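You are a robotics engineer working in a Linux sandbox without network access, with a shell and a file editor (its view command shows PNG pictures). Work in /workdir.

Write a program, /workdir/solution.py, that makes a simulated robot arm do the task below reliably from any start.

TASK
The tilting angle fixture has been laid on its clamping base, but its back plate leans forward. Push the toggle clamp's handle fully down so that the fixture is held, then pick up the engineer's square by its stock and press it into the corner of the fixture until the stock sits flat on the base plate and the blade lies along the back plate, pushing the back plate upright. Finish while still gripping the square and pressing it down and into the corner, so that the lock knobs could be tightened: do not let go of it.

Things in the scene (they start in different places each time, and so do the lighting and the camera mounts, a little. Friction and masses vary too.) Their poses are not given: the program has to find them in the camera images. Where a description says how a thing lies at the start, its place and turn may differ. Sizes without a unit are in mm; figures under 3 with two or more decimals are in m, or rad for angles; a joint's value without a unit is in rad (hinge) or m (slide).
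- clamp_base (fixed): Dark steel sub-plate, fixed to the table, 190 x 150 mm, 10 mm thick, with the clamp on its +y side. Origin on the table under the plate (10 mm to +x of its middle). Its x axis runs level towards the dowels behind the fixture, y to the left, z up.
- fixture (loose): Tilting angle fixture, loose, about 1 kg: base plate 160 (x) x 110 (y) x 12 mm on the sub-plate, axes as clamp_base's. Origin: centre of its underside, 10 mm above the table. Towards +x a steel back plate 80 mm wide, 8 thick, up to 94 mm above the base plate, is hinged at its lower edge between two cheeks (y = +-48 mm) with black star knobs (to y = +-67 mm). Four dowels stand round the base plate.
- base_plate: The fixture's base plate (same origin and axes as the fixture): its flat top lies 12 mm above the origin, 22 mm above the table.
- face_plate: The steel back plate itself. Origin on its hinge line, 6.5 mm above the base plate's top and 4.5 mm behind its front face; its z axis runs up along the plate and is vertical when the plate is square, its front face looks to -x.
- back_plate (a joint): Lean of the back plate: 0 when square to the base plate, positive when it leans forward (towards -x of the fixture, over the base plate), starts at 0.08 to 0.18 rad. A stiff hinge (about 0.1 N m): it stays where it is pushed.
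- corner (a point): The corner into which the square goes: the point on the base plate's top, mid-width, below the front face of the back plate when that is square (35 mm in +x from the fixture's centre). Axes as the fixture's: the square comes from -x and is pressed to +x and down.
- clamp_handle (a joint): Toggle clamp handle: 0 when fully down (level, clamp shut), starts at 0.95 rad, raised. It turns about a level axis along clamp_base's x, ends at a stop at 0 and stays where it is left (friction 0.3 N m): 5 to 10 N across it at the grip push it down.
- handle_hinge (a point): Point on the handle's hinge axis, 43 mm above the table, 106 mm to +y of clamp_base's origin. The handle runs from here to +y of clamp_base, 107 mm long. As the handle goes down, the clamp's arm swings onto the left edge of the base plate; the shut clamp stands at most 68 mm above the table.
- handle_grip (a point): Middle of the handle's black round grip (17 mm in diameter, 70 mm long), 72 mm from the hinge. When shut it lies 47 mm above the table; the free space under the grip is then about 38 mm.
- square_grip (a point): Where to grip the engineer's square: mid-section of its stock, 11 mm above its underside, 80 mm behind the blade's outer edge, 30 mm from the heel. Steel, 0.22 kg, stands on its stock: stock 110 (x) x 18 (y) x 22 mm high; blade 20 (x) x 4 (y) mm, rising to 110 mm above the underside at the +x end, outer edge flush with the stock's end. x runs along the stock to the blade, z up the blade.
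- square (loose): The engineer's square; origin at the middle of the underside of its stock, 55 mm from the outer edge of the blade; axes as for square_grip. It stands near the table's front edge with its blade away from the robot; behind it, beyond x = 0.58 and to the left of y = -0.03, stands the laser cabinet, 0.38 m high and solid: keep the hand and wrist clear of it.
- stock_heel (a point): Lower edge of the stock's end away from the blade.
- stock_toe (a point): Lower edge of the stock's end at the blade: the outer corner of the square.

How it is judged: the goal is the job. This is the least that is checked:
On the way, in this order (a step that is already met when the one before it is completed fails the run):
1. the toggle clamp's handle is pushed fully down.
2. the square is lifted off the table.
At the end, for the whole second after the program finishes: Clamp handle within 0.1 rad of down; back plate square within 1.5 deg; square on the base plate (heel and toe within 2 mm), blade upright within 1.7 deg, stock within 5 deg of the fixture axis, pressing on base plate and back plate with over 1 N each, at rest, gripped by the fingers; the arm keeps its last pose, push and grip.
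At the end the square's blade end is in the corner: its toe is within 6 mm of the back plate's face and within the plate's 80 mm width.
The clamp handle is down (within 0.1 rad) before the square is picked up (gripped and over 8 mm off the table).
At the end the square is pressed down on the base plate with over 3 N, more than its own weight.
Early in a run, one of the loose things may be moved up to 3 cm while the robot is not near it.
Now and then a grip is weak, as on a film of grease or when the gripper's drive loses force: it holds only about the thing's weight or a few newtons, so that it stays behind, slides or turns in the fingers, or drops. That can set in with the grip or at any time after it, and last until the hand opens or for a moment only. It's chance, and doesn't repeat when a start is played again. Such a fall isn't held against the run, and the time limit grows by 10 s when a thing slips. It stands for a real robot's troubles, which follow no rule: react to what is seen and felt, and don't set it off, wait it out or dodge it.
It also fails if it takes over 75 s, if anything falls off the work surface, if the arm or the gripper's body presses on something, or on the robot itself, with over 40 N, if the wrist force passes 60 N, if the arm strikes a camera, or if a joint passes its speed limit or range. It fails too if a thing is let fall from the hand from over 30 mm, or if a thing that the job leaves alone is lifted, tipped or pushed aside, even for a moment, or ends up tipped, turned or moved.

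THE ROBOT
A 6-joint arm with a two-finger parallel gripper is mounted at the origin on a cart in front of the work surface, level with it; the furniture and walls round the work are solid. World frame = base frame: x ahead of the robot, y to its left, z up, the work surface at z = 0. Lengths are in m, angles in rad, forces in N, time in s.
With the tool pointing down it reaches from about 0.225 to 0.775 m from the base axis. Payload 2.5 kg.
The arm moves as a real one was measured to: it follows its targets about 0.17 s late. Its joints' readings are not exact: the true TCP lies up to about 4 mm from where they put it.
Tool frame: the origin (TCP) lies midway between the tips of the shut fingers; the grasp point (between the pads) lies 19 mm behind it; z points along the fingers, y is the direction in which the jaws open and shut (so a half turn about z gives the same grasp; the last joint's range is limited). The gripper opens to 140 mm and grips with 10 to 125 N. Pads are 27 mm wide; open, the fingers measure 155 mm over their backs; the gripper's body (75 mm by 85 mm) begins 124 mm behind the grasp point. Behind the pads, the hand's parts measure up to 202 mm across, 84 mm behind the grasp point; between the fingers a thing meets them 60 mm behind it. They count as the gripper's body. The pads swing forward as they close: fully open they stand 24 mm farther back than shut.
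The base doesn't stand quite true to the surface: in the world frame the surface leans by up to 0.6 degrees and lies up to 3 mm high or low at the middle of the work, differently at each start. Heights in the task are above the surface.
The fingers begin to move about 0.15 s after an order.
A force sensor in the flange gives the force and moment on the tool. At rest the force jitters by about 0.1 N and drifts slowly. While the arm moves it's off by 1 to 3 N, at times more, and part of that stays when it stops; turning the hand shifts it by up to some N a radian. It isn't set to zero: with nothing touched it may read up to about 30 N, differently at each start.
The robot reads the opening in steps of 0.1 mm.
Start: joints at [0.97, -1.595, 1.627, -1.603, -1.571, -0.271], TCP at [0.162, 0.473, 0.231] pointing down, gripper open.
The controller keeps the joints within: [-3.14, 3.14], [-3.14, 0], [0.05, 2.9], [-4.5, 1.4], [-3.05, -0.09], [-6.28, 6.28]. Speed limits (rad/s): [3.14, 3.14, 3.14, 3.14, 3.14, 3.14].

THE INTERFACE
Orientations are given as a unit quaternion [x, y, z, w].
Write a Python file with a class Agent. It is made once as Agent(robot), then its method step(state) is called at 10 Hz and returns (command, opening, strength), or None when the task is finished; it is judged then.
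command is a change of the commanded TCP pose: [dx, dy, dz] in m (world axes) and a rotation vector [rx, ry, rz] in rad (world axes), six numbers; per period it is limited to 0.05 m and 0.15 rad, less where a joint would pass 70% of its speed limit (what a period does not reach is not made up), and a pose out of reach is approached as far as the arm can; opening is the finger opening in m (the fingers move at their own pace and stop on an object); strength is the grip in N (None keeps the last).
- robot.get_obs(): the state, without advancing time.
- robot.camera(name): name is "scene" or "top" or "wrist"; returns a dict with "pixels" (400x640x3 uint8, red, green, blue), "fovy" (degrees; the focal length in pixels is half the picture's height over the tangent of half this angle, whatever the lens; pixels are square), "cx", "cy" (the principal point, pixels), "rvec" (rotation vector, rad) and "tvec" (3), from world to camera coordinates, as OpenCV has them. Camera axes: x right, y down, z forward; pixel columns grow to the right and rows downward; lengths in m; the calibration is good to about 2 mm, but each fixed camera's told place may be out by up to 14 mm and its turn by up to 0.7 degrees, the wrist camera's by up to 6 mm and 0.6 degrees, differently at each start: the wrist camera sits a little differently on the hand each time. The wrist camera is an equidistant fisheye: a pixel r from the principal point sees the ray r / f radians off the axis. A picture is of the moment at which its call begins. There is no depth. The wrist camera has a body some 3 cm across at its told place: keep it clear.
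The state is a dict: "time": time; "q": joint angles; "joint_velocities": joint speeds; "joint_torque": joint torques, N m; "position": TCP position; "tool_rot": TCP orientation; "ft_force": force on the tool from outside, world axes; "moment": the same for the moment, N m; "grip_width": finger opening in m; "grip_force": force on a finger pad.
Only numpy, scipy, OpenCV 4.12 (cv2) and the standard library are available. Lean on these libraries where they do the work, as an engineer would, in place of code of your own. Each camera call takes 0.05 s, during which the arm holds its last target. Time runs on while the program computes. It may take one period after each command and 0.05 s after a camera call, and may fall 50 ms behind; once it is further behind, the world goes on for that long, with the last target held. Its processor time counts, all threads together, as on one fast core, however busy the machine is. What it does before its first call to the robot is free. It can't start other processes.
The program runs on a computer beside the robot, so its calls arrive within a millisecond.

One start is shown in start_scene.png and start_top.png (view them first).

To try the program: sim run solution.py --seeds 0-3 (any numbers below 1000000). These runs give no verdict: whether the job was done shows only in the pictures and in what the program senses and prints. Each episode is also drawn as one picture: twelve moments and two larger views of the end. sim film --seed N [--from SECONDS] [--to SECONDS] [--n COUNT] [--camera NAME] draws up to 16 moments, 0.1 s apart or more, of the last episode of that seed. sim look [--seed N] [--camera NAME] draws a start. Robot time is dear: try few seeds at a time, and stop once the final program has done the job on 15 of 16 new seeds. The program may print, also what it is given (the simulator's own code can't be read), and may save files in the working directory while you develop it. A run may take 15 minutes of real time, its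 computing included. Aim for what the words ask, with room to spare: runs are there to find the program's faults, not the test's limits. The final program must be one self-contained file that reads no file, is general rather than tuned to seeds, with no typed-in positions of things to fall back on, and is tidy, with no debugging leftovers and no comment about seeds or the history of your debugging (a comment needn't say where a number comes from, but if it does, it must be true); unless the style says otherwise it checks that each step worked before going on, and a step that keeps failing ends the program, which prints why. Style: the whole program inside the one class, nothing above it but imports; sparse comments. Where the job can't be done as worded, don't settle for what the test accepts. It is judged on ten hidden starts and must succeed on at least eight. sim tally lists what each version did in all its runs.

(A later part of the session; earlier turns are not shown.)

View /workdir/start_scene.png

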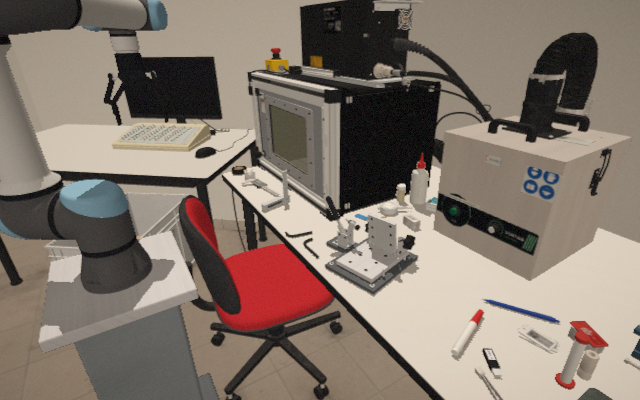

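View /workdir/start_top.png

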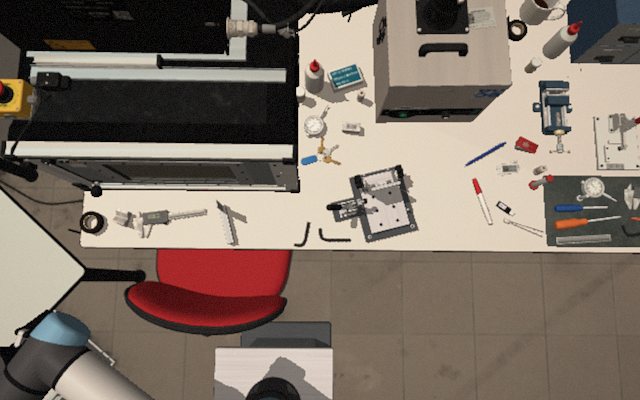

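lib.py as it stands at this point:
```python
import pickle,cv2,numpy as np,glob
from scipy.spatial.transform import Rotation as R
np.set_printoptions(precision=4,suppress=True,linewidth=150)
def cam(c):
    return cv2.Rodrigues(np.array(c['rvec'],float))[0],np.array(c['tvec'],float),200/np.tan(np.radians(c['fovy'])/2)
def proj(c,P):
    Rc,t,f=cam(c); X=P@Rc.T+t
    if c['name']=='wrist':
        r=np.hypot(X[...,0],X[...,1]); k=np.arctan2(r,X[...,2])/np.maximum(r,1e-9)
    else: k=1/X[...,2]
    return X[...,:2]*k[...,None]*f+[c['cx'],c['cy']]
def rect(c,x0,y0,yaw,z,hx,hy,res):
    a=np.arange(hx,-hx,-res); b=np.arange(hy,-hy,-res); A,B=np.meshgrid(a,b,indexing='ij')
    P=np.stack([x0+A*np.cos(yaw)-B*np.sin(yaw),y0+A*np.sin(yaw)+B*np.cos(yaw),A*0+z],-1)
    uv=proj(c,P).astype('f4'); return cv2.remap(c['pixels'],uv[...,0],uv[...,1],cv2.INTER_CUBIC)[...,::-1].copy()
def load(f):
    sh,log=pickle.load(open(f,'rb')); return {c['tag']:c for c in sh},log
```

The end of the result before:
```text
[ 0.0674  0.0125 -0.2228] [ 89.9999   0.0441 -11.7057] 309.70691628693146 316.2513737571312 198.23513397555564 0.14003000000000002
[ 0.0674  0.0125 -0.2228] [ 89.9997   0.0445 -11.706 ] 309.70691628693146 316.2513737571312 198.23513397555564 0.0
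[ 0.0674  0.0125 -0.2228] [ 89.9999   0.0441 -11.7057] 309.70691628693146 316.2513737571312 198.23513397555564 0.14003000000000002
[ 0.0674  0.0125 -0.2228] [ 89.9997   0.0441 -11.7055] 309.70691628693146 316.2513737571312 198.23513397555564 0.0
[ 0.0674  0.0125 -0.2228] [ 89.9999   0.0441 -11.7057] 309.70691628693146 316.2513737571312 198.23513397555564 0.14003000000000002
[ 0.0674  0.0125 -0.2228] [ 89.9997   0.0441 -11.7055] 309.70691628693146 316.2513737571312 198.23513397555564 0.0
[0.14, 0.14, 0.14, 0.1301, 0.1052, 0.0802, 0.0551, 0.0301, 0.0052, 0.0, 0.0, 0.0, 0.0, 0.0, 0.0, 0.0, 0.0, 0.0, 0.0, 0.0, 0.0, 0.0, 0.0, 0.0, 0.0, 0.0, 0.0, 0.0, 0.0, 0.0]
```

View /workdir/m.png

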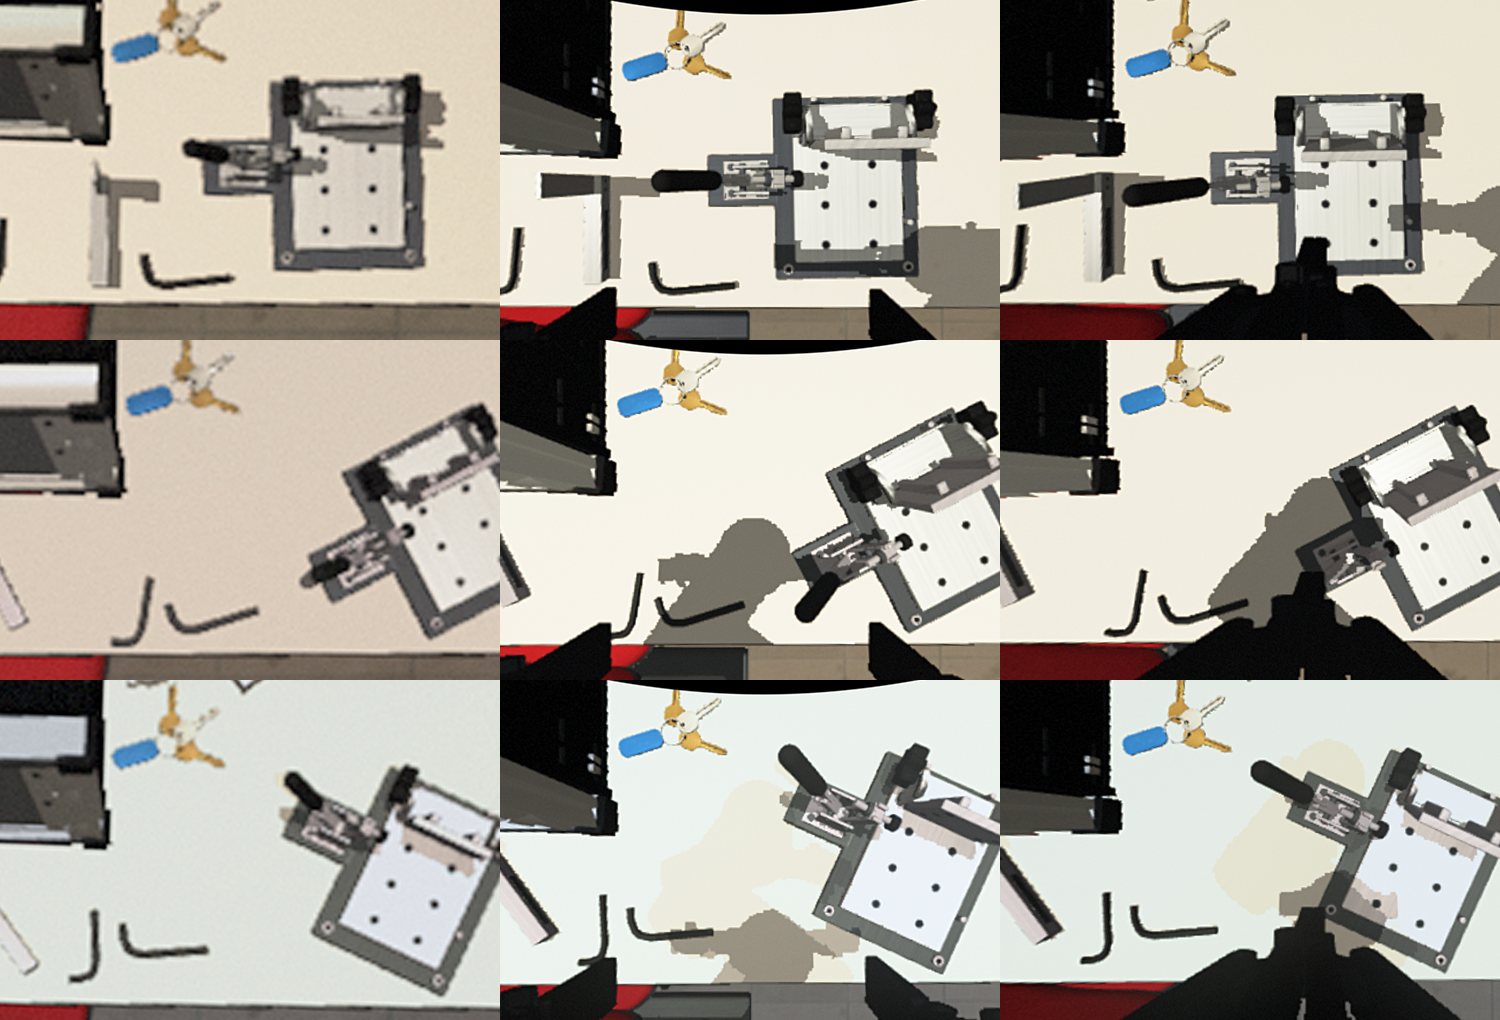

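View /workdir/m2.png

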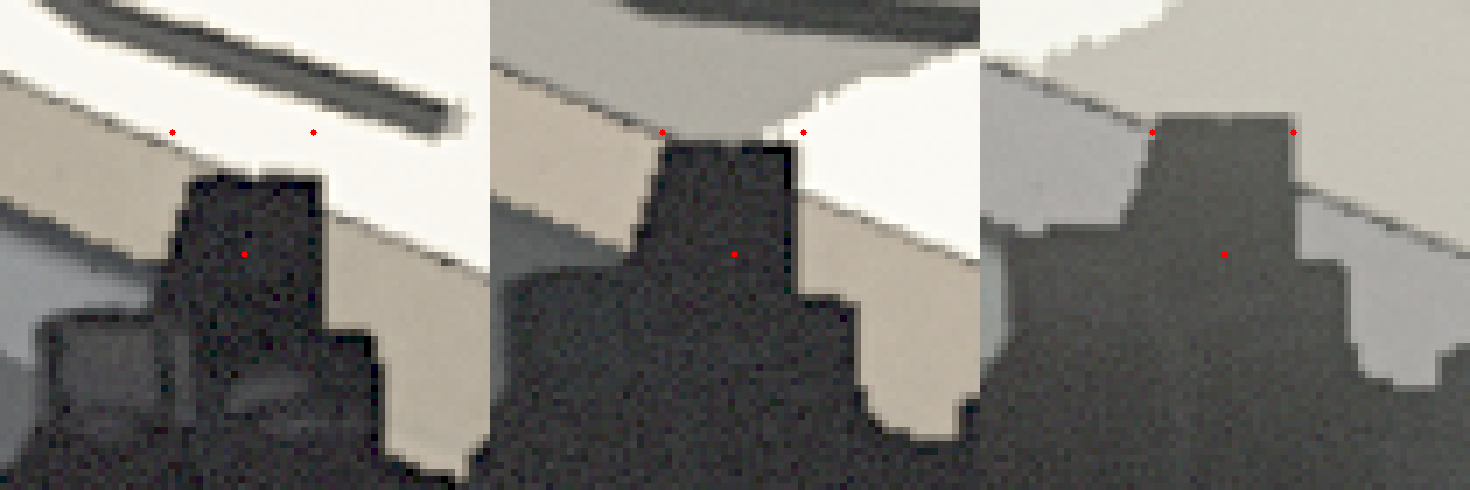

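```bash
cd /workdir; cat > a2.py <<'E'
from lib import *
from scipy.optimize import least_squares
ims=[]
for f,t,x,y,yaw,z in [('62897','fx1',.551,-.297,0.01,.022),('8140','fx2',.551,-.375,-.42,.022)]:
    S,log=load(f'd/p1_{f}.pkl'); c=S[t]
    im=rect(c,x,y,yaw,z,.12,.12,.00025); g=cv2.cvtColor(im,6)
    bh=cv2.morphologyEx(g,cv2.MORPH_BLACKHAT,cv2.getStructuringElement(2,(51,51)))
    n,l,s,ce=cv2.connectedComponentsWithStats((bh>90).astype('u1'))
    for i in range(n):
        if 450<s[i,4]<1100 and abs(s[i,2]-s[i,3])<8: print(120-ce[i,::-1]/4,s[i,2:4]/4)
    for k in range(0,960,40):
        cv2.line(im,(k,0),(k,959),(0,0,255) if k==480 else (0,160,0),1) if k%80==0 else 0
        cv2.line(im,(0,k),(959,k),(0,0,255) if k==480 else (0,160,0),1) if k%80==0 else 0
    ims.append(im);print()
cv2.imwrite('m.png',np.hstack(ims))
E
python3 a2.py
```

View /workdir/m.png

```text
[14.1788 22.8284] [8.25 8.5 ]
[ 14.5633 -24.7445] [8.25 8.25]
[-12.9661 115.5576] [7.25 7.  ]
[-24.8955 -25.1054] [8.25 8.  ]
[-25.4037  22.4001] [8.25 8.25]
[-64.8389  22.0572] [8.25 8.  ]

[19.197  25.9112] [8.25 8.  ]
[ 18.8359 -22.0174] [7.5 8. ]
[-20.5879  26.1742] [8.   7.75]
[-21.0139 -21.5804] [8.25 8.25]
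[-60.2606  26.5657] [8.5  8.25]
[-61.0238 -21.3028] [8.25 8.25]
```

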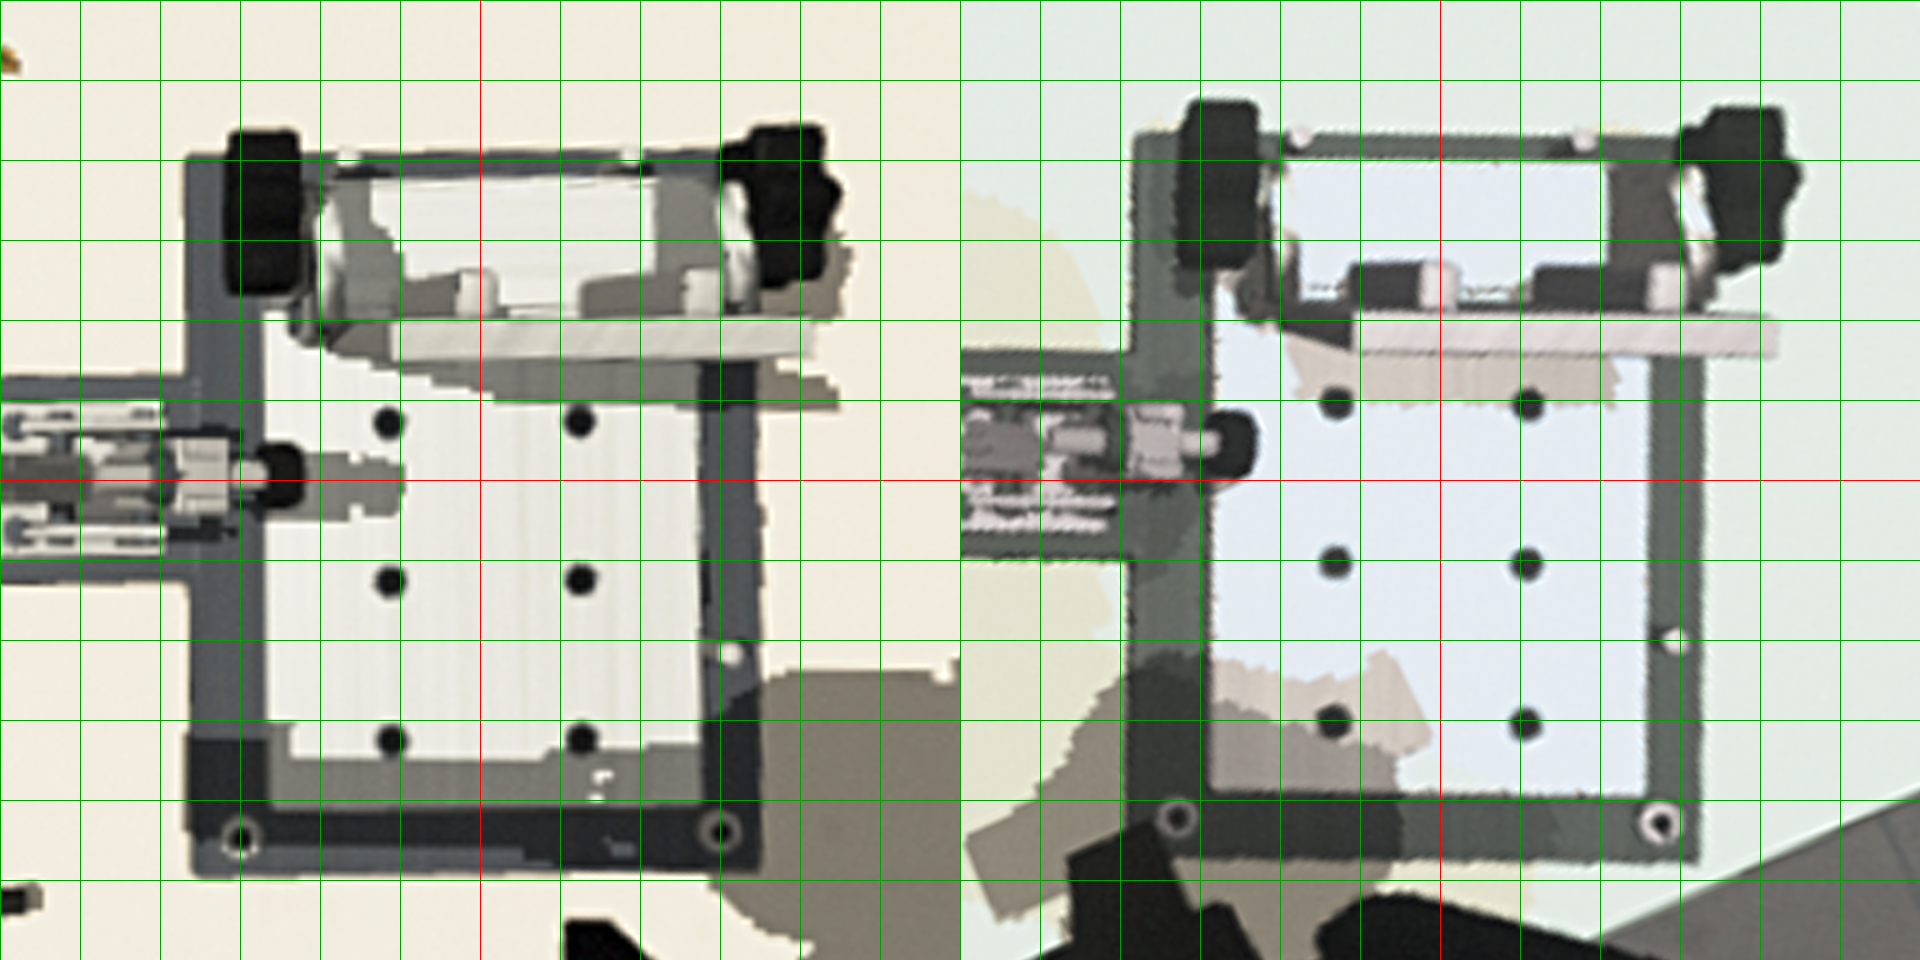

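```bash
cd /workdir; cat > vis.txt <<'E'
    # ---------------------------------------------------------------- edge models
    # A model has one row per edge sample: point, tangent, normals of the two faces that meet there.

    @staticmethod
    def edge(a, b, n1=(0, 0, 1), n2=(0, 0, 1), pitch=5):
        a, b = np.array(a, float), np.array(b, float)
        length = np.linalg.norm(b - a)
        count = max(2, round(length / pitch))
        points = a + np.outer((np.arange(count) + 0.5) / count, b - a)
        return np.array([[p / 1000, (b - a) / length, n1, n2] for p in points])

    def outline(self, corners, z):
        return np.concatenate([self.edge((*a, z), (*b, z)) for a, b in zip(corners, corners[1:])])

    def box(self, low, high):
        edges, axes = [], np.eye(3)
        for i, j, k in ((0, 1, 2), (1, 2, 0), (2, 0, 1)):
            for sj, sk in product((-1, 1), repeat=2):
                a = np.where(sj * axes[j] + sk * axes[k] > 0, high, low)
                b = np.where(axes[i] > 0, high, a)
                edges.append(self.edge(a, b, sj * axes[j], sk * axes[k]))
        return np.concatenate(edges)

    def build_models(self):
        blade = self.box((35, -2, 22), (55, 2, 110))
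        self.stock = self.box((-55, -9, 0), (55, 9, 22))
        self.square = np.concatenate([self.stock, blade[blade[:, 0, 2] > 0.0225]])
        self.sub_plate = np.concatenate([
            self.outline([(85, 75), (27, 75), (27, 143)], 10),
            self.outline([(-27, 143), (-27, 75), (-105, 75), (-105, -75), (20, -75)], 10),
            self.outline([(85, -40), (85, 40)], 10)])
        rims = [[(x + 0.004 * np.cos(a), y + 0.004 * np.sin(a), 0.012), (-np.sin(a), np.cos(a), 0), self.UP, self.UP]
                for x, y, a in product((0.018, -0.022, -0.062), (-0.024, 0.024), np.arange(10) * np.pi / 5)]
        self.base_plate = np.concatenate([self.outline([(-10, 55), (-80, 55), (-80, -55), (20, -55)], 12), rims])
        self.tips = np.concatenate([self.edge((13.5, -7, 0), (13.5, 7, 0), *[(1, 0, 0)] * 2, pitch=1)] + [
            self.edge((13.5, y, 0), (13.5, y, -35), *[(1, 0, 0)] * 2) for y in (-7, 7)])

    # ---------------------------------------------------------------- vision
    # Poses are 4x4 matrices; a small change of one is (x, y, z, roll, pitch, yaw) in its own axes.

    @staticmethod
    def frame(x=0.0, y=0.0, z=0.0, roll=0.0, pitch=0.0, yaw=0.0):
        x, y, z, roll, pitch, yaw = np.broadcast_arrays(x, y, z, roll, pitch, yaw)
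        pose = np.zeros(x.shape + (4, 4))
        pose[..., :3, :3] = Rotation.from_euler("xyz", np.stack([roll, pitch, yaw], -1)).as_matrix()
        pose[..., 3] = np.stack([x, y, z, np.ones(x.shape)], -1)
        return pose

    @staticmethod
    def tool_pose(state):
        pose = np.eye(4)
        pose[:3, :3], pose[:3, 3] = Rotation.from_quat(state["tool_rot"]).as_matrix(), state["position"]
        return pose

    def look(self, name="wrist"):
        tool = self.tool_pose(self.robot.get_obs())
        shot = self.robot.camera(name)
        extrinsic = np.eye(4)
        extrinsic[:3, :3], extrinsic[:3, 3] = Rotation.from_rotvec(shot["rvec"]).as_matrix(), shot["tvec"]
        if name == "wrist":
            extrinsic = extrinsic @ tool @ self.mount @ np.linalg.inv(tool)
        image = cv2.GaussianBlur(shot["pixels"].astype(np.float32), (0, 0), 0.7)
        return {"image": image, "edges": self.edge_field(image), "extrinsic": extrinsic, "tool": tool,
                "focal": image.shape[0] / 2 / np.tan(np.radians(shot["fovy"]) / 2),
                "centre": np.array([shot["cx"], shot["cy"]]), "fisheye": name == "wrist"}

    @staticmethod
    def in_tool_frame(view):
        return dict(view, extrinsic=view["extrinsic"] @ view["tool"])

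    @staticmethod
    def edge_field(image):
        """Edge direction as a doubled-angle vector; its length is near 1 on any clear edge, faint or strong."""
        gx, gy = (cv2.Sobel(image, cv2.CV_32F, *order, scale=1 / 8) for order in ((1, 0), (0, 1)))
        xx, yy, xy = (cv2.transform(p, np.full((1, 3), 1 / 3)) for p in (gx * gx, gy * gy, gx * gy))
        size = np.sqrt(xx + yy) + 1e-3
        scale = 1 / (size * (cv2.dilate(size, np.ones((5, 5))) + 3))
        return cv2.merge([(xx - yy) * scale, 2 * xy * scale])

    @staticmethod
    def project(view, points):
        rays = points @ view["extrinsic"][:3, :3].T + view["extrinsic"][:3, 3]
        if view["fisheye"]:
            radius = np.hypot(rays[..., 0], rays[..., 1]) + 1e-9
            gain = np.arctan2(radius, rays[..., 2]) / radius
        else:
            gain = 1 / rays[..., 2]
        return (rays[..., :2] * (view["focal"] * gain)[..., None] + view["centre"]).astype(np.float32)

    def scan(self, view, model, height, low, high, yaws, count):
        """Best distinct poses in a region for a flat, rectilinear model lying at the given height."""
        cell = 0.003
        xs, ys = (np.arange(a - 0.15, b + 0.15, cell) for a, b in zip(low, high))
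        grid = np.stack([*np.meshgrid(xs, ys), np.full((len(ys), len(xs)), height)], -1)
        plan = cv2.remap(view["image"], self.project(view, grid), None, cv2.INTER_LINEAR,
                         borderMode=cv2.BORDER_REPLICATE)
        field = cv2.split(self.edge_field(plan))
        rim = round(0.15 / cell)
        rows, cols = len(ys) - 2 * rim, len(xs) - 2 * rim
        scores = np.zeros((len(yaws), rows, cols), np.float32)
        for score, yaw in zip(scores, yaws):
            across_x = field[0] * np.float32(np.cos(2 * yaw)) + field[1] * np.float32(np.sin(2 * yaw))
            offsets = np.rint(model[:, 0] @ self.frame(yaw=yaw)[:2, :3].T / cell).astype(int) + rim
            for (i, j), tangent in zip(offsets, model[:, 1]):
                add = np.add if abs(tangent[1]) > 0.5 else np.subtract
                add(score, across_x[j:j + rows, i:i + cols], out=score)
        best, found = scores.max(0), []
        for _ in range(count):
            j, i = np.unravel_index(best.argmax(), best.shape)
            found.append(self.frame(xs[i + rim], ys[j + rim], height - model[0, 0, 2], yaw=yaws[scores[:, j, i].argmax()]))
            best[max(j - 3, 0):j + 4, max(i - 3, 0):i + 4] = -np.inf
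        return found

    def fit(self, views, model, guess, span, rounds=25):
        """Pose within the span round the guess whose edges match the views best, and that match (0 to 1)."""
        span = np.array(span, float)
        free = np.flatnonzero(span)
        placed = model @ guess[:3, :3].T
        placed[:, 0] += guess[:3, 3]
        samples = []
        for view in views:
            to_eye = np.linalg.inv(view["extrinsic"])[:3, 3] - placed[:, 0]
            pixel = self.project(view, placed[:, 0])
            along = self.project(view, placed[:, 0] + 0.001 * placed[:, 1]) - pixel
            seen = np.einsum("nfk,nk->nf", placed[:, 2:], to_eye).max(1) > 0
            angle = 2 * np.arctan2(along[seen, 1], along[seen, 0])
            weight = np.minimum(np.linalg.norm(along[seen], axis=1) * np.linalg.norm(to_eye[seen], axis=1)
                                / (0.001 * view["focal"]) + 0.1, 1)
            samples.append((view, model[seen, 0], -weight[:, None] * np.stack([np.cos(angle), np.sin(angle)], 1), weight.sum()))

        def poses(values):
            change = np.zeros((6,) + values.shape[1:])
            change[free] = values
            return guess @ self.frame(*change)

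        def cost(values):
            trial = poses(values.reshape(len(free), -1))
            total = 0
            for view, points, normals, _ in samples:
                pixels = self.project(view, points @ trial[:, :3, :3].transpose(0, 2, 1) + trial[:, None, :3, 3])
                total += cv2.remap(view["edges"], pixels, None, cv2.INTER_LINEAR).reshape(len(trial), -1) @ normals.ravel()
            return -total / sum(sample[3] for sample in samples)

        result = differential_evolution(cost, np.c_[-span[free], span[free]], popsize=20, maxiter=rounds, tol=0.002,
                                        x0=np.zeros(len(free)), polish=False, vectorized=True, updating="deferred", seed=0)
        return poses(result.x), -result.fun
E
cat > head.txt <<'E'
from itertools import product

import cv2
import numpy as np
from scipy.optimize import differential_evolution
from scipy.spatial.transform import Rotation


class Agent:
    UP = np.array([0.0, 0.0, 1.0])
E
cat head.txt vis.txt > v0.py
cat >> lib.py <<'E'
class Fake:
    def get_obs(s): return s.c['st']
    def camera(s,n): return s.c
def view(A,c):
    A.robot=Fake(); A.robot.c=c; return A.look(c['name'])
def six(T): return np.r_[T[:3,3]*1000,R.from_matrix(T[:3,:3]).as_euler('xyz',True)].round(2)
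def draw(A,v,items,k=3,size=(400,400)):
    uvs=[]
    for m,T in items:
        pl=m@T[:3,:3].T; pl[:,0]+=T[:3,3]; e=np.linalg.inv(v['extrinsic'])[:3,3]-pl[:,0]
        seen=np.einsum("nfk,nk->nf", pl[:, 2:], e).max(1) > 0
        uvs.append(A.project(v,pl[seen,0]))
    al=np.vstack(uvs); c=(al.max(0)+al.min(0))/2
    M=np.array([[k,0,size[0]/2-k*c[0]],[0,k,size[1]/2-k*c[1]]],float)
    im=cv2.warpAffine(v['image'][...,::-1].clip(0,255).astype('u1'),M,size)
    for uv,col in zip(uvs,[(0,0,255),(0,200,0),(255,0,0)]):
        for u in uv: cv2.circle(im,tuple(np.rint(M@np.r_[u,1]).astype(int)),1,col,-1)
    return im
E
cat > a3.py <<'E'
from lib import *
import v0,time
rows=[]
for f in ['62897','66161','8140']:
    A=v0.Agent();A.build_models();A.mount=np.eye(4)
    S,log=load(f'd/p1_{f}.pkl')
    t0=time.process_time()
    def T(s):
        global t0; print('   ',s,round(time.process_time()-t0,2)); t0=time.process_time()
    vs=[A.in_tool_frame(view(A,S[t])) for t in('fx2','fx3')];T('look2')
    m,s=A.fit(vs,A.tips,np.eye(4),[.01,.01,0,0,0,0]);print('mount',six(m),s);T('tips'); ims=[draw(A,vs[0],[(A.tips,m)],6,(300,400))]
    A.mount=m
    top=view(A,S['top'])
    c=A.scan(top,A.sub_plate,.01,(.35,-.6),(.75,.3),np.radians(np.arange(-60,61,3)),1)[0];print('top',six(c));T('scan')
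    for t in ('fx1','fx2','fx3'):
        v=view(A,S[t])
        c1=A.scan(v,A.sub_plate,.01,c[:2,3]-.05,c[:2,3]+.05,np.radians(np.arange(-60,61,2)),1)[0]
        c2,s=A.fit([v],A.sub_plate,c1,[.006,.006,.012,0,0,.04]);print(t,six(c1),six(c2),s)
        c3,s=A.fit([v],A.base_plate,c2@A.frame(-.004,0,.01),[.008,.008,.008,0,0,.05],40);print('   base',six(c3),s,six(np.linalg.inv(c2)@c3));T('fit')
    ims.append(draw(A,view(A,S['fx2']),[(A.sub_plate,c2),(A.base_plate,c3)],1.7))
    vs=[view(A,S[t]) for t in('sq1','sq2')]
    topf=A.stock[(A.stock[:,0,2]>.0219)]
    cs=[c for v in vs for c in A.scan(v,topf,.022,(.4,-.2),(.6,.35),np.radians(np.arange(-60,61,3)),4)];T('scan')
    res=[A.fit(vs,A.square,c,[.012,.005,.008,0,0,.06],8) for c in cs];T('fit')
    for c,(p,s) in zip(cs,res): print(six(c),six(p),round(s,2))
    p,s=max(res,key=lambda r:r[1]); p,s=A.fit(vs,A.square,p,[.005,.003,.006,0,0,.03],30);print(six(p),s)
    ims+=[draw(A,v,[(A.square,p)]) for v in vs]
    rows.append(np.hstack(ims))
cv2.imwrite('m.png',np.vstack(rows))
E
python3 a3.py
```

View /workdir/m.png

```text
    look2 0.04
mount [-4.24  1.75  0.    0.    0.    0.  ] 0.7496610597786612
    tips 0.01
top [ 566. -300.    0.    0.    0.    0.]
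    scan 0.09
fx1 [ 558. -296.    0.    0.    0.    2.] [ 556.91 -297.17   -5.31    0.      0.      1.18] 0.817473290723697
   base [ 551.84 -297.56    3.92    0.      0.      1.02] 0.7675826357894532 [-5.08 -0.29  9.23  0.    0.   -0.16]
    fit 0.11
fx2 [ 558. -296.    0.    0.    0.    2.] [ 557.99 -297.2    -4.41    0.      0.      1.37] 0.6878224837338563
   base [ 552.07 -296.94    3.06    0.      0.      1.22] 0.7086728642870981 [-5.91  0.4   7.46  0.    0.   -0.14]
    fit 0.11
fx3 [ 558. -293.    0.    0.    0.    2.] [ 556.54 -296.12   -4.18    0.      0.      1.23] 0.7591101377735212
   base [ 551.63 -298.09    4.61    0.      0.      1.  ] 0.7860630469149655 [-4.96 -1.86  8.79  0.    0.   -0.23]
    fit 0.11
    scan 0.07
    fit 0.16
[499. -38.   0.   0.   0.   0.] [499.13 -38.86  -0.2    0.     0.    -0.02] 0.54
[511. -38.   0.   0.   0.   0.] [499.27 -39.4   -1.75   0.     0.     0.09] 0.54
[484. -38.   0.   0.   0.   0.] [492.32 -39.62  -1.6    0.     0.    -0.6 ] 0.35
[472. -38.   0.   0.   0.   0.] [482.01 -39.09  -0.82   0.     0.    -0.27] 0.33
[505. -35.   0.   0.   0.   0.] [499.41 -39.17  -1.2    0.     0.    -0.48] 0.54
[481. -35.   0.   0.   0.  -3.] [490.41 -39.3   -0.7    0.     0.    -0.09] 0.36
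[517. -35.   0.   0.   0.   0.] [519.32 -39.29  -0.89   0.     0.     0.33] 0.38
[493. -35.   0.   0.   0.   0.] [499.83 -39.24  -1.72   0.     0.    -0.17] 0.53
[499.44 -39.52  -1.37   0.     0.    -0.3 ] 0.5449193770625659
    look2 0.03
mount [-1.18 -0.1   0.    0.    0.    0.  ] 0.6030998617750771
    tips 0.01
top [ 557. -399.    0.    0.    0.   27.]
    scan 0.08
fx1 [ 561. -380.    0.    0.    0.   28.] [ 559.84 -381.8    -4.01    0.      0.     27.41] 0.6903329772260883
   base [ 554.86 -387.36    3.66    0.      0.     27.43] 0.6768090216956075 [-6.98 -2.65  7.68  0.    0.    0.02]
    fit 0.11
fx2 [ 561. -380.    0.    0.    0.   28.] [ 560.39 -382.87   -4.53    0.      0.     27.54] 0.740391677571927
   base [ 554.47 -386.89    3.42    0.      0.     27.74] 0.6337430554219893 [-7.11 -0.82  7.95  0.    0.    0.2 ]
    fit 0.11
fx3 [ 558. -377.    0.    0.    0.   28.] [ 558.92 -380.03   -3.7     0.      0.     27.52] 0.6642946900391989
   base [ 554.7  -388.69    2.66    0.      0.     27.27] 0.680861086056432 [-7.74 -5.73  6.35  0.    0.   -0.25]
    fit 0.1
    scan 0.07
    fit 0.15
[514.  64.   0.   0.   0.  27.] [513.13  63.98   1.63   0.     0.    26.43] 0.44
[496.  55.   0.   0.   0.  27.] [507.29  58.4   -5.79   0.     0.    25.81] 0.33
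[526.  70.   0.   0.   0.  27.] [515.51  64.7    0.4    0.     0.    26.2 ] 0.37
[484.  49.   0.   0.   0.  27.] [494.58  54.62  -0.23   0.     0.    27.62] 0.32
[517.  61.   0.   0.   0.  24.] [514.65  62.36  -4.64   0.     0.    26.03] 0.45
[484. -62.   0.   0.   0.  -9.] [477.16 -61.91  -1.67   0.     0.   -10.08] 0.1
[541.  73.   0.   0.   0.  27.] [530.45  72.81   1.58   0.     0.    27.03] 0.26
[598. -56.   0.   0.   0. -48.] [605.39 -65.4   -0.59   0.     0.   -47.04] 0.16
[514.15  61.89  -5.33   0.     0.    26.24] 0.4623786868091259
    look2 0.03
mount [1.87 0.44 0.   0.   0.   0.  ] 0.7173300233384623
    tips 0.01
top [ 542. -372.    0.    0.    0.  -24.]
    scan 0.08
fx1 [ 555. -374.    0.    0.    0.  -24.] [ 555.44 -373.99   -3.21    0.      0.    -24.45] 0.7090429817206203
   base [ 550.82 -373.71    6.46    0.      0.    -24.68] 0.8303462791393366 [-4.32 -1.66  9.68  0.    0.   -0.23]
    fit 0.1
fx2 [ 555. -374.    0.    0.    0.  -24.] [ 555.26 -375.01   -3.37    0.      0.    -24.66] 0.7749543019346861
   base [ 550.72 -373.77    6.83    0.      0.    -24.61] 0.8199584598304173 [-4.64 -0.77 10.2   0.    0.    0.04]
    fit 0.1
fx3 [ 555. -371.    0.    0.    0.  -24.] [ 555.18 -372.27   -1.34    0.      0.    -24.21] 0.6225929333545076
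   base [ 550.91 -373.35    7.81    0.      0.    -24.6 ] 0.8051548518504927 [-3.45 -2.73  9.15  0.    0.   -0.39]
    fit 0.11
    scan 0.07
    fit 0.16
[496.  55.   0.   0.   0.  36.] [493.61  51.66  -6.85   0.     0.    36.51] 0.42
[475.  40.   0.   0.   0.  36.] [476.05  42.13   4.15   0.     0.    37.97] 0.25
[463.  31.   0.   0.   0.  36.] [470.93  38.19   2.22   0.     0.    37.06] 0.21
[508.  64.   0.   0.   0.  36.] [498.11  58.6    2.92   0.     0.    37.08] 0.29
[511.  43.   0.   0.   0.  33.] [500.71  38.46   2.26   0.     0.    36.34] 0.26
[493.  28.   0.   0.   0.  36.] [500.17  37.53   2.1    0.     0.    37.  ] 0.24
[529.  58.   0.   0.   0.  42.] [520.17  50.    -6.21   0.     0.    38.67] 0.15
[475. -53.   0.   0.   0.  -3.] [475.39 -52.84  -6.17   0.     0.     0.4 ] 0.12
[493.48  51.65  -5.82   0.     0.    36.57] 0.42534255821594114
```

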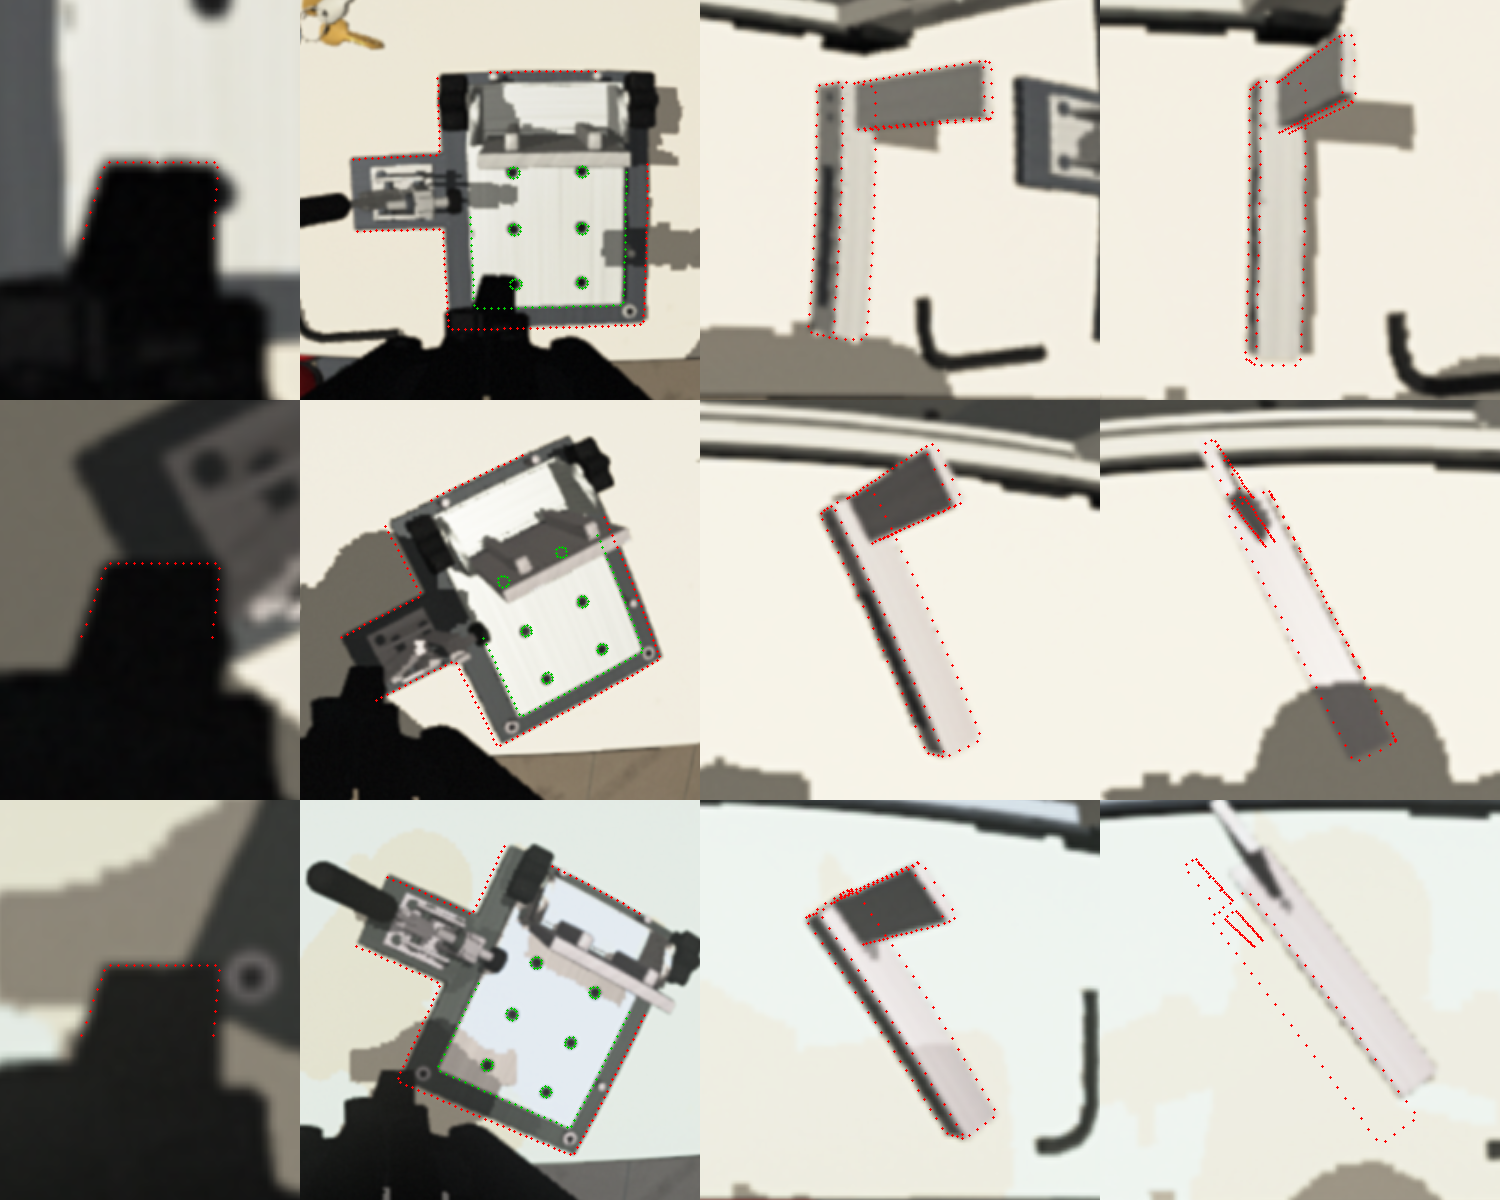

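```bash
cd /workdir; cat > head.txt <<'E'
from itertools import product

import cv2
import numpy as np
from scipy.interpolate import PchipInterpolator
from scipy.optimize import differential_evolution
from scipy.spatial.transform import Rotation


class Agent:
    class Failure(Exception):
        pass

    UP = np.array([0.0, 0.0, 1.0])
    CABINET = (0.58, -0.03)
    LEAN = 0.2
    GRIP_X = 0.007
    TIP_GAP = 0.0045

    def __init__(self, robot):
        self.robot = robot
        self.build_models()
        self.mount = np.eye(4)
        self.opening, self.strength = 0.0, 60.0
        self.state = self.target = None
        self.program = self.run()

    def step(self, state):
        self.state = state
        if self.target is None:
            self.target = self.tool_pose(state)
        try:
            pose = next(self.program)
        except StopIteration:
            return None
        except self.Failure as reason:
            print("Giving up:", reason)
            return None
        turn = Rotation.from_matrix(pose[:3, :3] @ self.target[:3, :3].T).as_rotvec()
        command = np.r_[pose[:3, 3] - self.target[:3, 3], turn]
        self.target = pose
        return command, self.opening, self.strength

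    def run(self):
        yield from self.find_clamp()
        yield from self.shut_clamp()
        yield from self.find_fixture()
        square = yield from self.find_square()
        yield from self.grasp(square)
        yield from self.carry()
        yield from self.seat()

    def find_clamp(self):
        yaws = np.radians(np.arange(-75, 76, 3))
        rough = self.scan(self.look("top"), self.sub_plate, 0.01, (0.3, -0.6), (0.75, 0.3), yaws, 1)[0]
        above = rough @ self.frame(-0.11, 0.02, 0.16, np.pi, -self.LEAN)
        yield from self.move(self.frame(0.4, self.CABINET[1], 0.19, np.pi, -self.LEAN), above, speed=0.4)
        first = self.look()
        yield from self.move(above @ self.frame(0.02, -0.06))
        views = [first, self.look()]
        self.mount, match = self.fit([self.in_tool_frame(v) for v in views], self.tips, np.eye(4), (0.011, 0.011, 0, 0, 0, 0))
        print('mount',self.mount[:3,3],match)
        for v in views: v['extrinsic']=v['extrinsic']@v['tool']@self.mount@np.linalg.inv(v['tool'])
        guess = self.scan(views[0], self.sub_plate, 0.01, rough[:2, 3] - 0.05, rough[:2, 3] + 0.05, yaws, 1)[0]
        self.clamp, match = self.fit(views, self.sub_plate, guess, (0.007, 0.007, 0.014, 0, 0, 0.05))
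        print('clamp',self.clamp[:3,3],match)

    def shut_clamp(self):
        def tip(angle):
            return self.clamp @ self.frame(0, 0.106 + 0.068 * np.cos(angle) - 0.0125 * np.sin(angle) - 0.006,
                                           0.045 + 0.068 * np.sin(angle) + 0.0125 * np.cos(angle), np.pi + 0.25)
        yield from self.move(self.shifted(tip(1.2), 0.04 * self.UP), tip(1.2))
        self.zero = self.state['ft_force']
        self.look()
        yield from self.move(*[tip(a) for a in np.linspace(1.1, 0.2, 8)], speed=0.06)
        print('handle',self.force(),self.state['time'])
        ok = yield from self.advance(-self.UP, 0.03, 0.005, 18)
        yield from self.wait(4)
        print('handle end',ok,self.force(),self.state['position'],self.clamp[2,3],self.state['time'])
        self.look()
        yield from self.move(self.shifted(self.target, 0.08 * self.UP), self.clamp @ self.frame(-0.11, 0.02, 0.16, np.pi, -self.LEAN))

    def find_fixture(self):
        v=self.look()
        self.fixture, match = self.fit([v], self.base_plate, self.clamp @ self.frame(-0.005, 0, 0.01), (0.01, 0.01, 0.008, 0, 0, 0.06), 40)
        print('fixture',self.fixture[:3,3],match)
        yield from ()

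    def find_square(self):
        views = []
        for y in (-0.06, 0.1):
            yield from self.move(self.frame(0.42, y, 0.15, np.pi, -self.LEAN))
            views.append(self.look())
        top = self.stock[self.stock[:, 0, 2] > 0.0219]
        yaws = np.radians(np.arange(-75, 76, 3))
        guesses = [g for v in views for g in self.scan(v, top, 0.022+self.clamp[2,3], (0.4, -0.25), (0.6, 0.35), yaws, 4)]
        square, match = max((self.fit(views, self.square, g, (0.012, 0.005, 0.006, 0, 0, 0.06), 8) for g in guesses), key=lambda r: r[1])
        print('square',square[:3,3],match)
        self.opening = 0.04
        yield from self.move(square @ self.frame(-0.06, 0, 0.13, np.pi, -self.LEAN))
        yield from self.move(square @ self.frame(-0.05, 0, 0.06, np.pi, -self.LEAN))
        views.append(self.look())
        square, match = self.fit(views, self.square, square, (0.005, 0.004, 0.006, 0, 0, 0.04), 40)
        print('square',square[:3,3],match)
        return square

    def grasp(self, square):
        yield from self.move(square @ self.frame(self.GRIP_X, 0, 0.04, np.pi, -self.LEAN), square @ self.frame(self.GRIP_X, 0, 0.016, np.pi, -self.LEAN))
        self.zero = self.state['ft_force']
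        ok = yield from self.advance(-self.UP, 0.025, 0.006, 3)
        z=self.state['position'][2]
        print('touch',ok,self.force(),z)
        yield from self.move(self.shifted(self.target, (z+self.TIP_GAP+0.001-self.target[2,3]) * self.UP))
        self.look()
        for self.opening in (0.03, 0.022, 0.015, 0.0):
            yield self.target
        yield from self.wait(5)
        square=square.copy(); square[2,3]=z-0.0017
        self.held = np.linalg.inv(self.target) @ square
        print('grip',self.state['grip_width'],self.state['grip_force'],self.force())
        self.look()
        yield from self.move(self.shifted(self.target, 0.012 * self.UP))
        self.look()

    def carry(self):
        to_tool = np.linalg.inv(self.held)
        lifted = self.target @ self.held
        lifted[0, 3], lifted[2, 3] = min(lifted[0, 3], 0.5), self.clamp[2, 3] + 0.085
        beside = self.fixture @ self.frame(-0.055, 0.09, 0.075)
        past = lifted.copy(); past[:2,3] = min(lifted[0,3], beside[0,3]), max(beside[1,3]+0.02, min(lifted[1,3]-0.02,-0.12))
        over = self.fixture @ self.frame(-0.048, 0, 0.075)
        low = self.fixture @ self.frame(-0.048, 0, 0.012+0.012)
        yield from self.move(*[p @ to_tool for p in (lifted, past, beside, over)])
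        self.look()
        yield from self.move(low @ to_tool)
        self.look()

    def seat(self):
        self.zero = self.state['ft_force']
        ok = yield from self.advance(-self.UP, 0.025, 0.006, 4)
        print('down',ok,self.force(),self.state['position'],(self.tool_pose(self.state)@self.held)[2,3]-self.fixture[2,3])
        z=self.state['position'][2]
        yield from self.move(self.shifted(self.target, (z+0.0015-self.target[2,3]) * self.UP))
        self.zero = self.state['ft_force']
        ahead = self.fixture[:3, 0]
        yield from self.move(self.shifted(self.target, 0.022 * ahead), speed=0.03)
        ok = yield from self.advance(ahead, 0.015, 0.004, 6)
        yield from self.wait(4)
        print('fwd',ok,self.force(),(np.linalg.inv(self.fixture)@self.tool_pose(self.state)@self.held)[:3,3])
        self.look()
        ok = yield from self.advance(-self.UP, 0.008, 0.002, 10)
        yield from self.wait(15)
        print('end',ok,self.force(),self.state['time'])
        self.look();self.look('scene')

    # ---------------------------------------------------------------- motion

    def force(self):
        return self.state["ft_force"] - self.zero

    @staticmethod
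    def shifted(pose, offset):
        pose = pose.copy()
        pose[:3, 3] += offset
        return pose

    def wait(self, periods):
        for _ in range(periods):
            yield self.target

    def move(self, *waypoints, speed=0.25):
        poses = np.array([self.target, *waypoints])
        start = Rotation.from_matrix(self.target[:3, :3])
        path = np.c_[poses[:, :3, 3], (Rotation.from_matrix(poses[:, :3, :3]) * start.inv()).as_rotvec()]
        legs = np.diff(path, axis=0)
        times = np.r_[0, np.cumsum(np.maximum(np.linalg.norm(legs[:, :3], axis=1) / speed,
                                              np.linalg.norm(legs[:, 3:], axis=1) / 0.9) + 1e-3)]
        curve = PchipInterpolator(times / times[-1], path)
        for u in np.linspace(0, 1, int(15 * times[-1]) + 4)[1:]:
            point = curve(u * u * (3 - 2 * u))
            pose = self.frame(*point[:3])
            pose[:3, :3] = (Rotation.from_rotvec(point[3:]) * start).as_matrix()
            yield pose
        yield from self.wait(4)

    def advance(self, direction, distance, speed, limit):
        for _ in range(round(distance / speed * 10)):
            if -self.force() @ direction > limit:
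                return True
            yield self.shifted(self.target, direction * speed / 10)
        return False

E
cat > devtail.txt <<'E'


import pickle, time as _t
_Base = Agent
class Agent(_Base):
    def __init__(s, robot):
        np.set_printoptions(precision=4, suppress=True, linewidth=160)
        s._shots=[]; s._log=[]; s._fits=[]
        class Rb:
            def get_obs(_): return robot.get_obs()
            def camera(_, n):
                st=robot.get_obs(); c=dict(robot.camera(n)); c.update(st=st,name=n,tag=len(s._shots)); s._shots.append(c); return c
        super().__init__(Rb())
    def step(s, st):
        try:
            r = super().step(st)
        except Exception:
            import traceback; print(traceback.format_exc()); r=None
        g=s.program; names=[]
        while g is not None and getattr(g,'gi_frame',None) is not None: names.append(g.gi_code.co_name); g=g.gi_yieldfrom
        s._log.append(dict(st, target=s.target, where='/'.join(names[1:]), op=s.opening))
        if r is None:
            if hasattr(s,'_end'): s._end()
            s.robot.camera('scene')
            t=int(s._shots[0]['pixels'].sum())%100000
            pickle.dump((s._shots,s._log),open(f'/workdir/d/r_{t}.pkl','wb'))
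            pickle.dump({k:v for k,v in vars(s).items() if isinstance(v,(np.ndarray,float))},open(f'/workdir/d/v_{t}.pkl','wb')); print('dump',t)
        return r
E
cat head.txt vis.txt > solution.py; cat solution.py devtail.txt > dev.py; sim run dev.py --seeds 2
```

```text
seed 2: ran (40.08 s, 0.18 s of it while the program computed)
  peaks (forces smoothed over 0.04 s; joint_speed as a share of its limit): {'wrist_N': 25.69, 'joint_speed': 0.36}
  printed:
    mount [-0.0042  0.0018  0.    ] 0.7647592502717251
    clamp [ 0.5581 -0.2975 -0.0042] 0.7005342176454016
    handle [-0.6209 -2.0206  3.8193] 8.7583
    handle end True [-5.8681  8.1879 23.9061] [ 0.5547 -0.1323  0.0545] -0.004161137723586098 11.8583
    fixture [ 0.554  -0.2973  0.0044] 0.8453494036081726
    square [ 0.5026 -0.039  -0.0007] 0.4703671976472725
    square [ 0.5031 -0.0388 -0.001 ] 0.4899883961992682
    touch True [-3.7164  1.276   9.5564] 0.0017318964603929184
    grip 0.01463 60.06742015143118 [-0.6402 -0.2112  3.511 ]
    down True [-1.107   1.1442  6.6187] [ 0.5131 -0.2982  0.0282] 0.016651036628329362
    fwd True [-11.6921  -0.01     2.1428] [-0.0203  0.      0.0173]
    end True [-19.0136   4.4594  16.142 ] 38.6333
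    dump 62897
seed 2 drawn, picture: /workdir/pics/film_5_2.png
1 run
```

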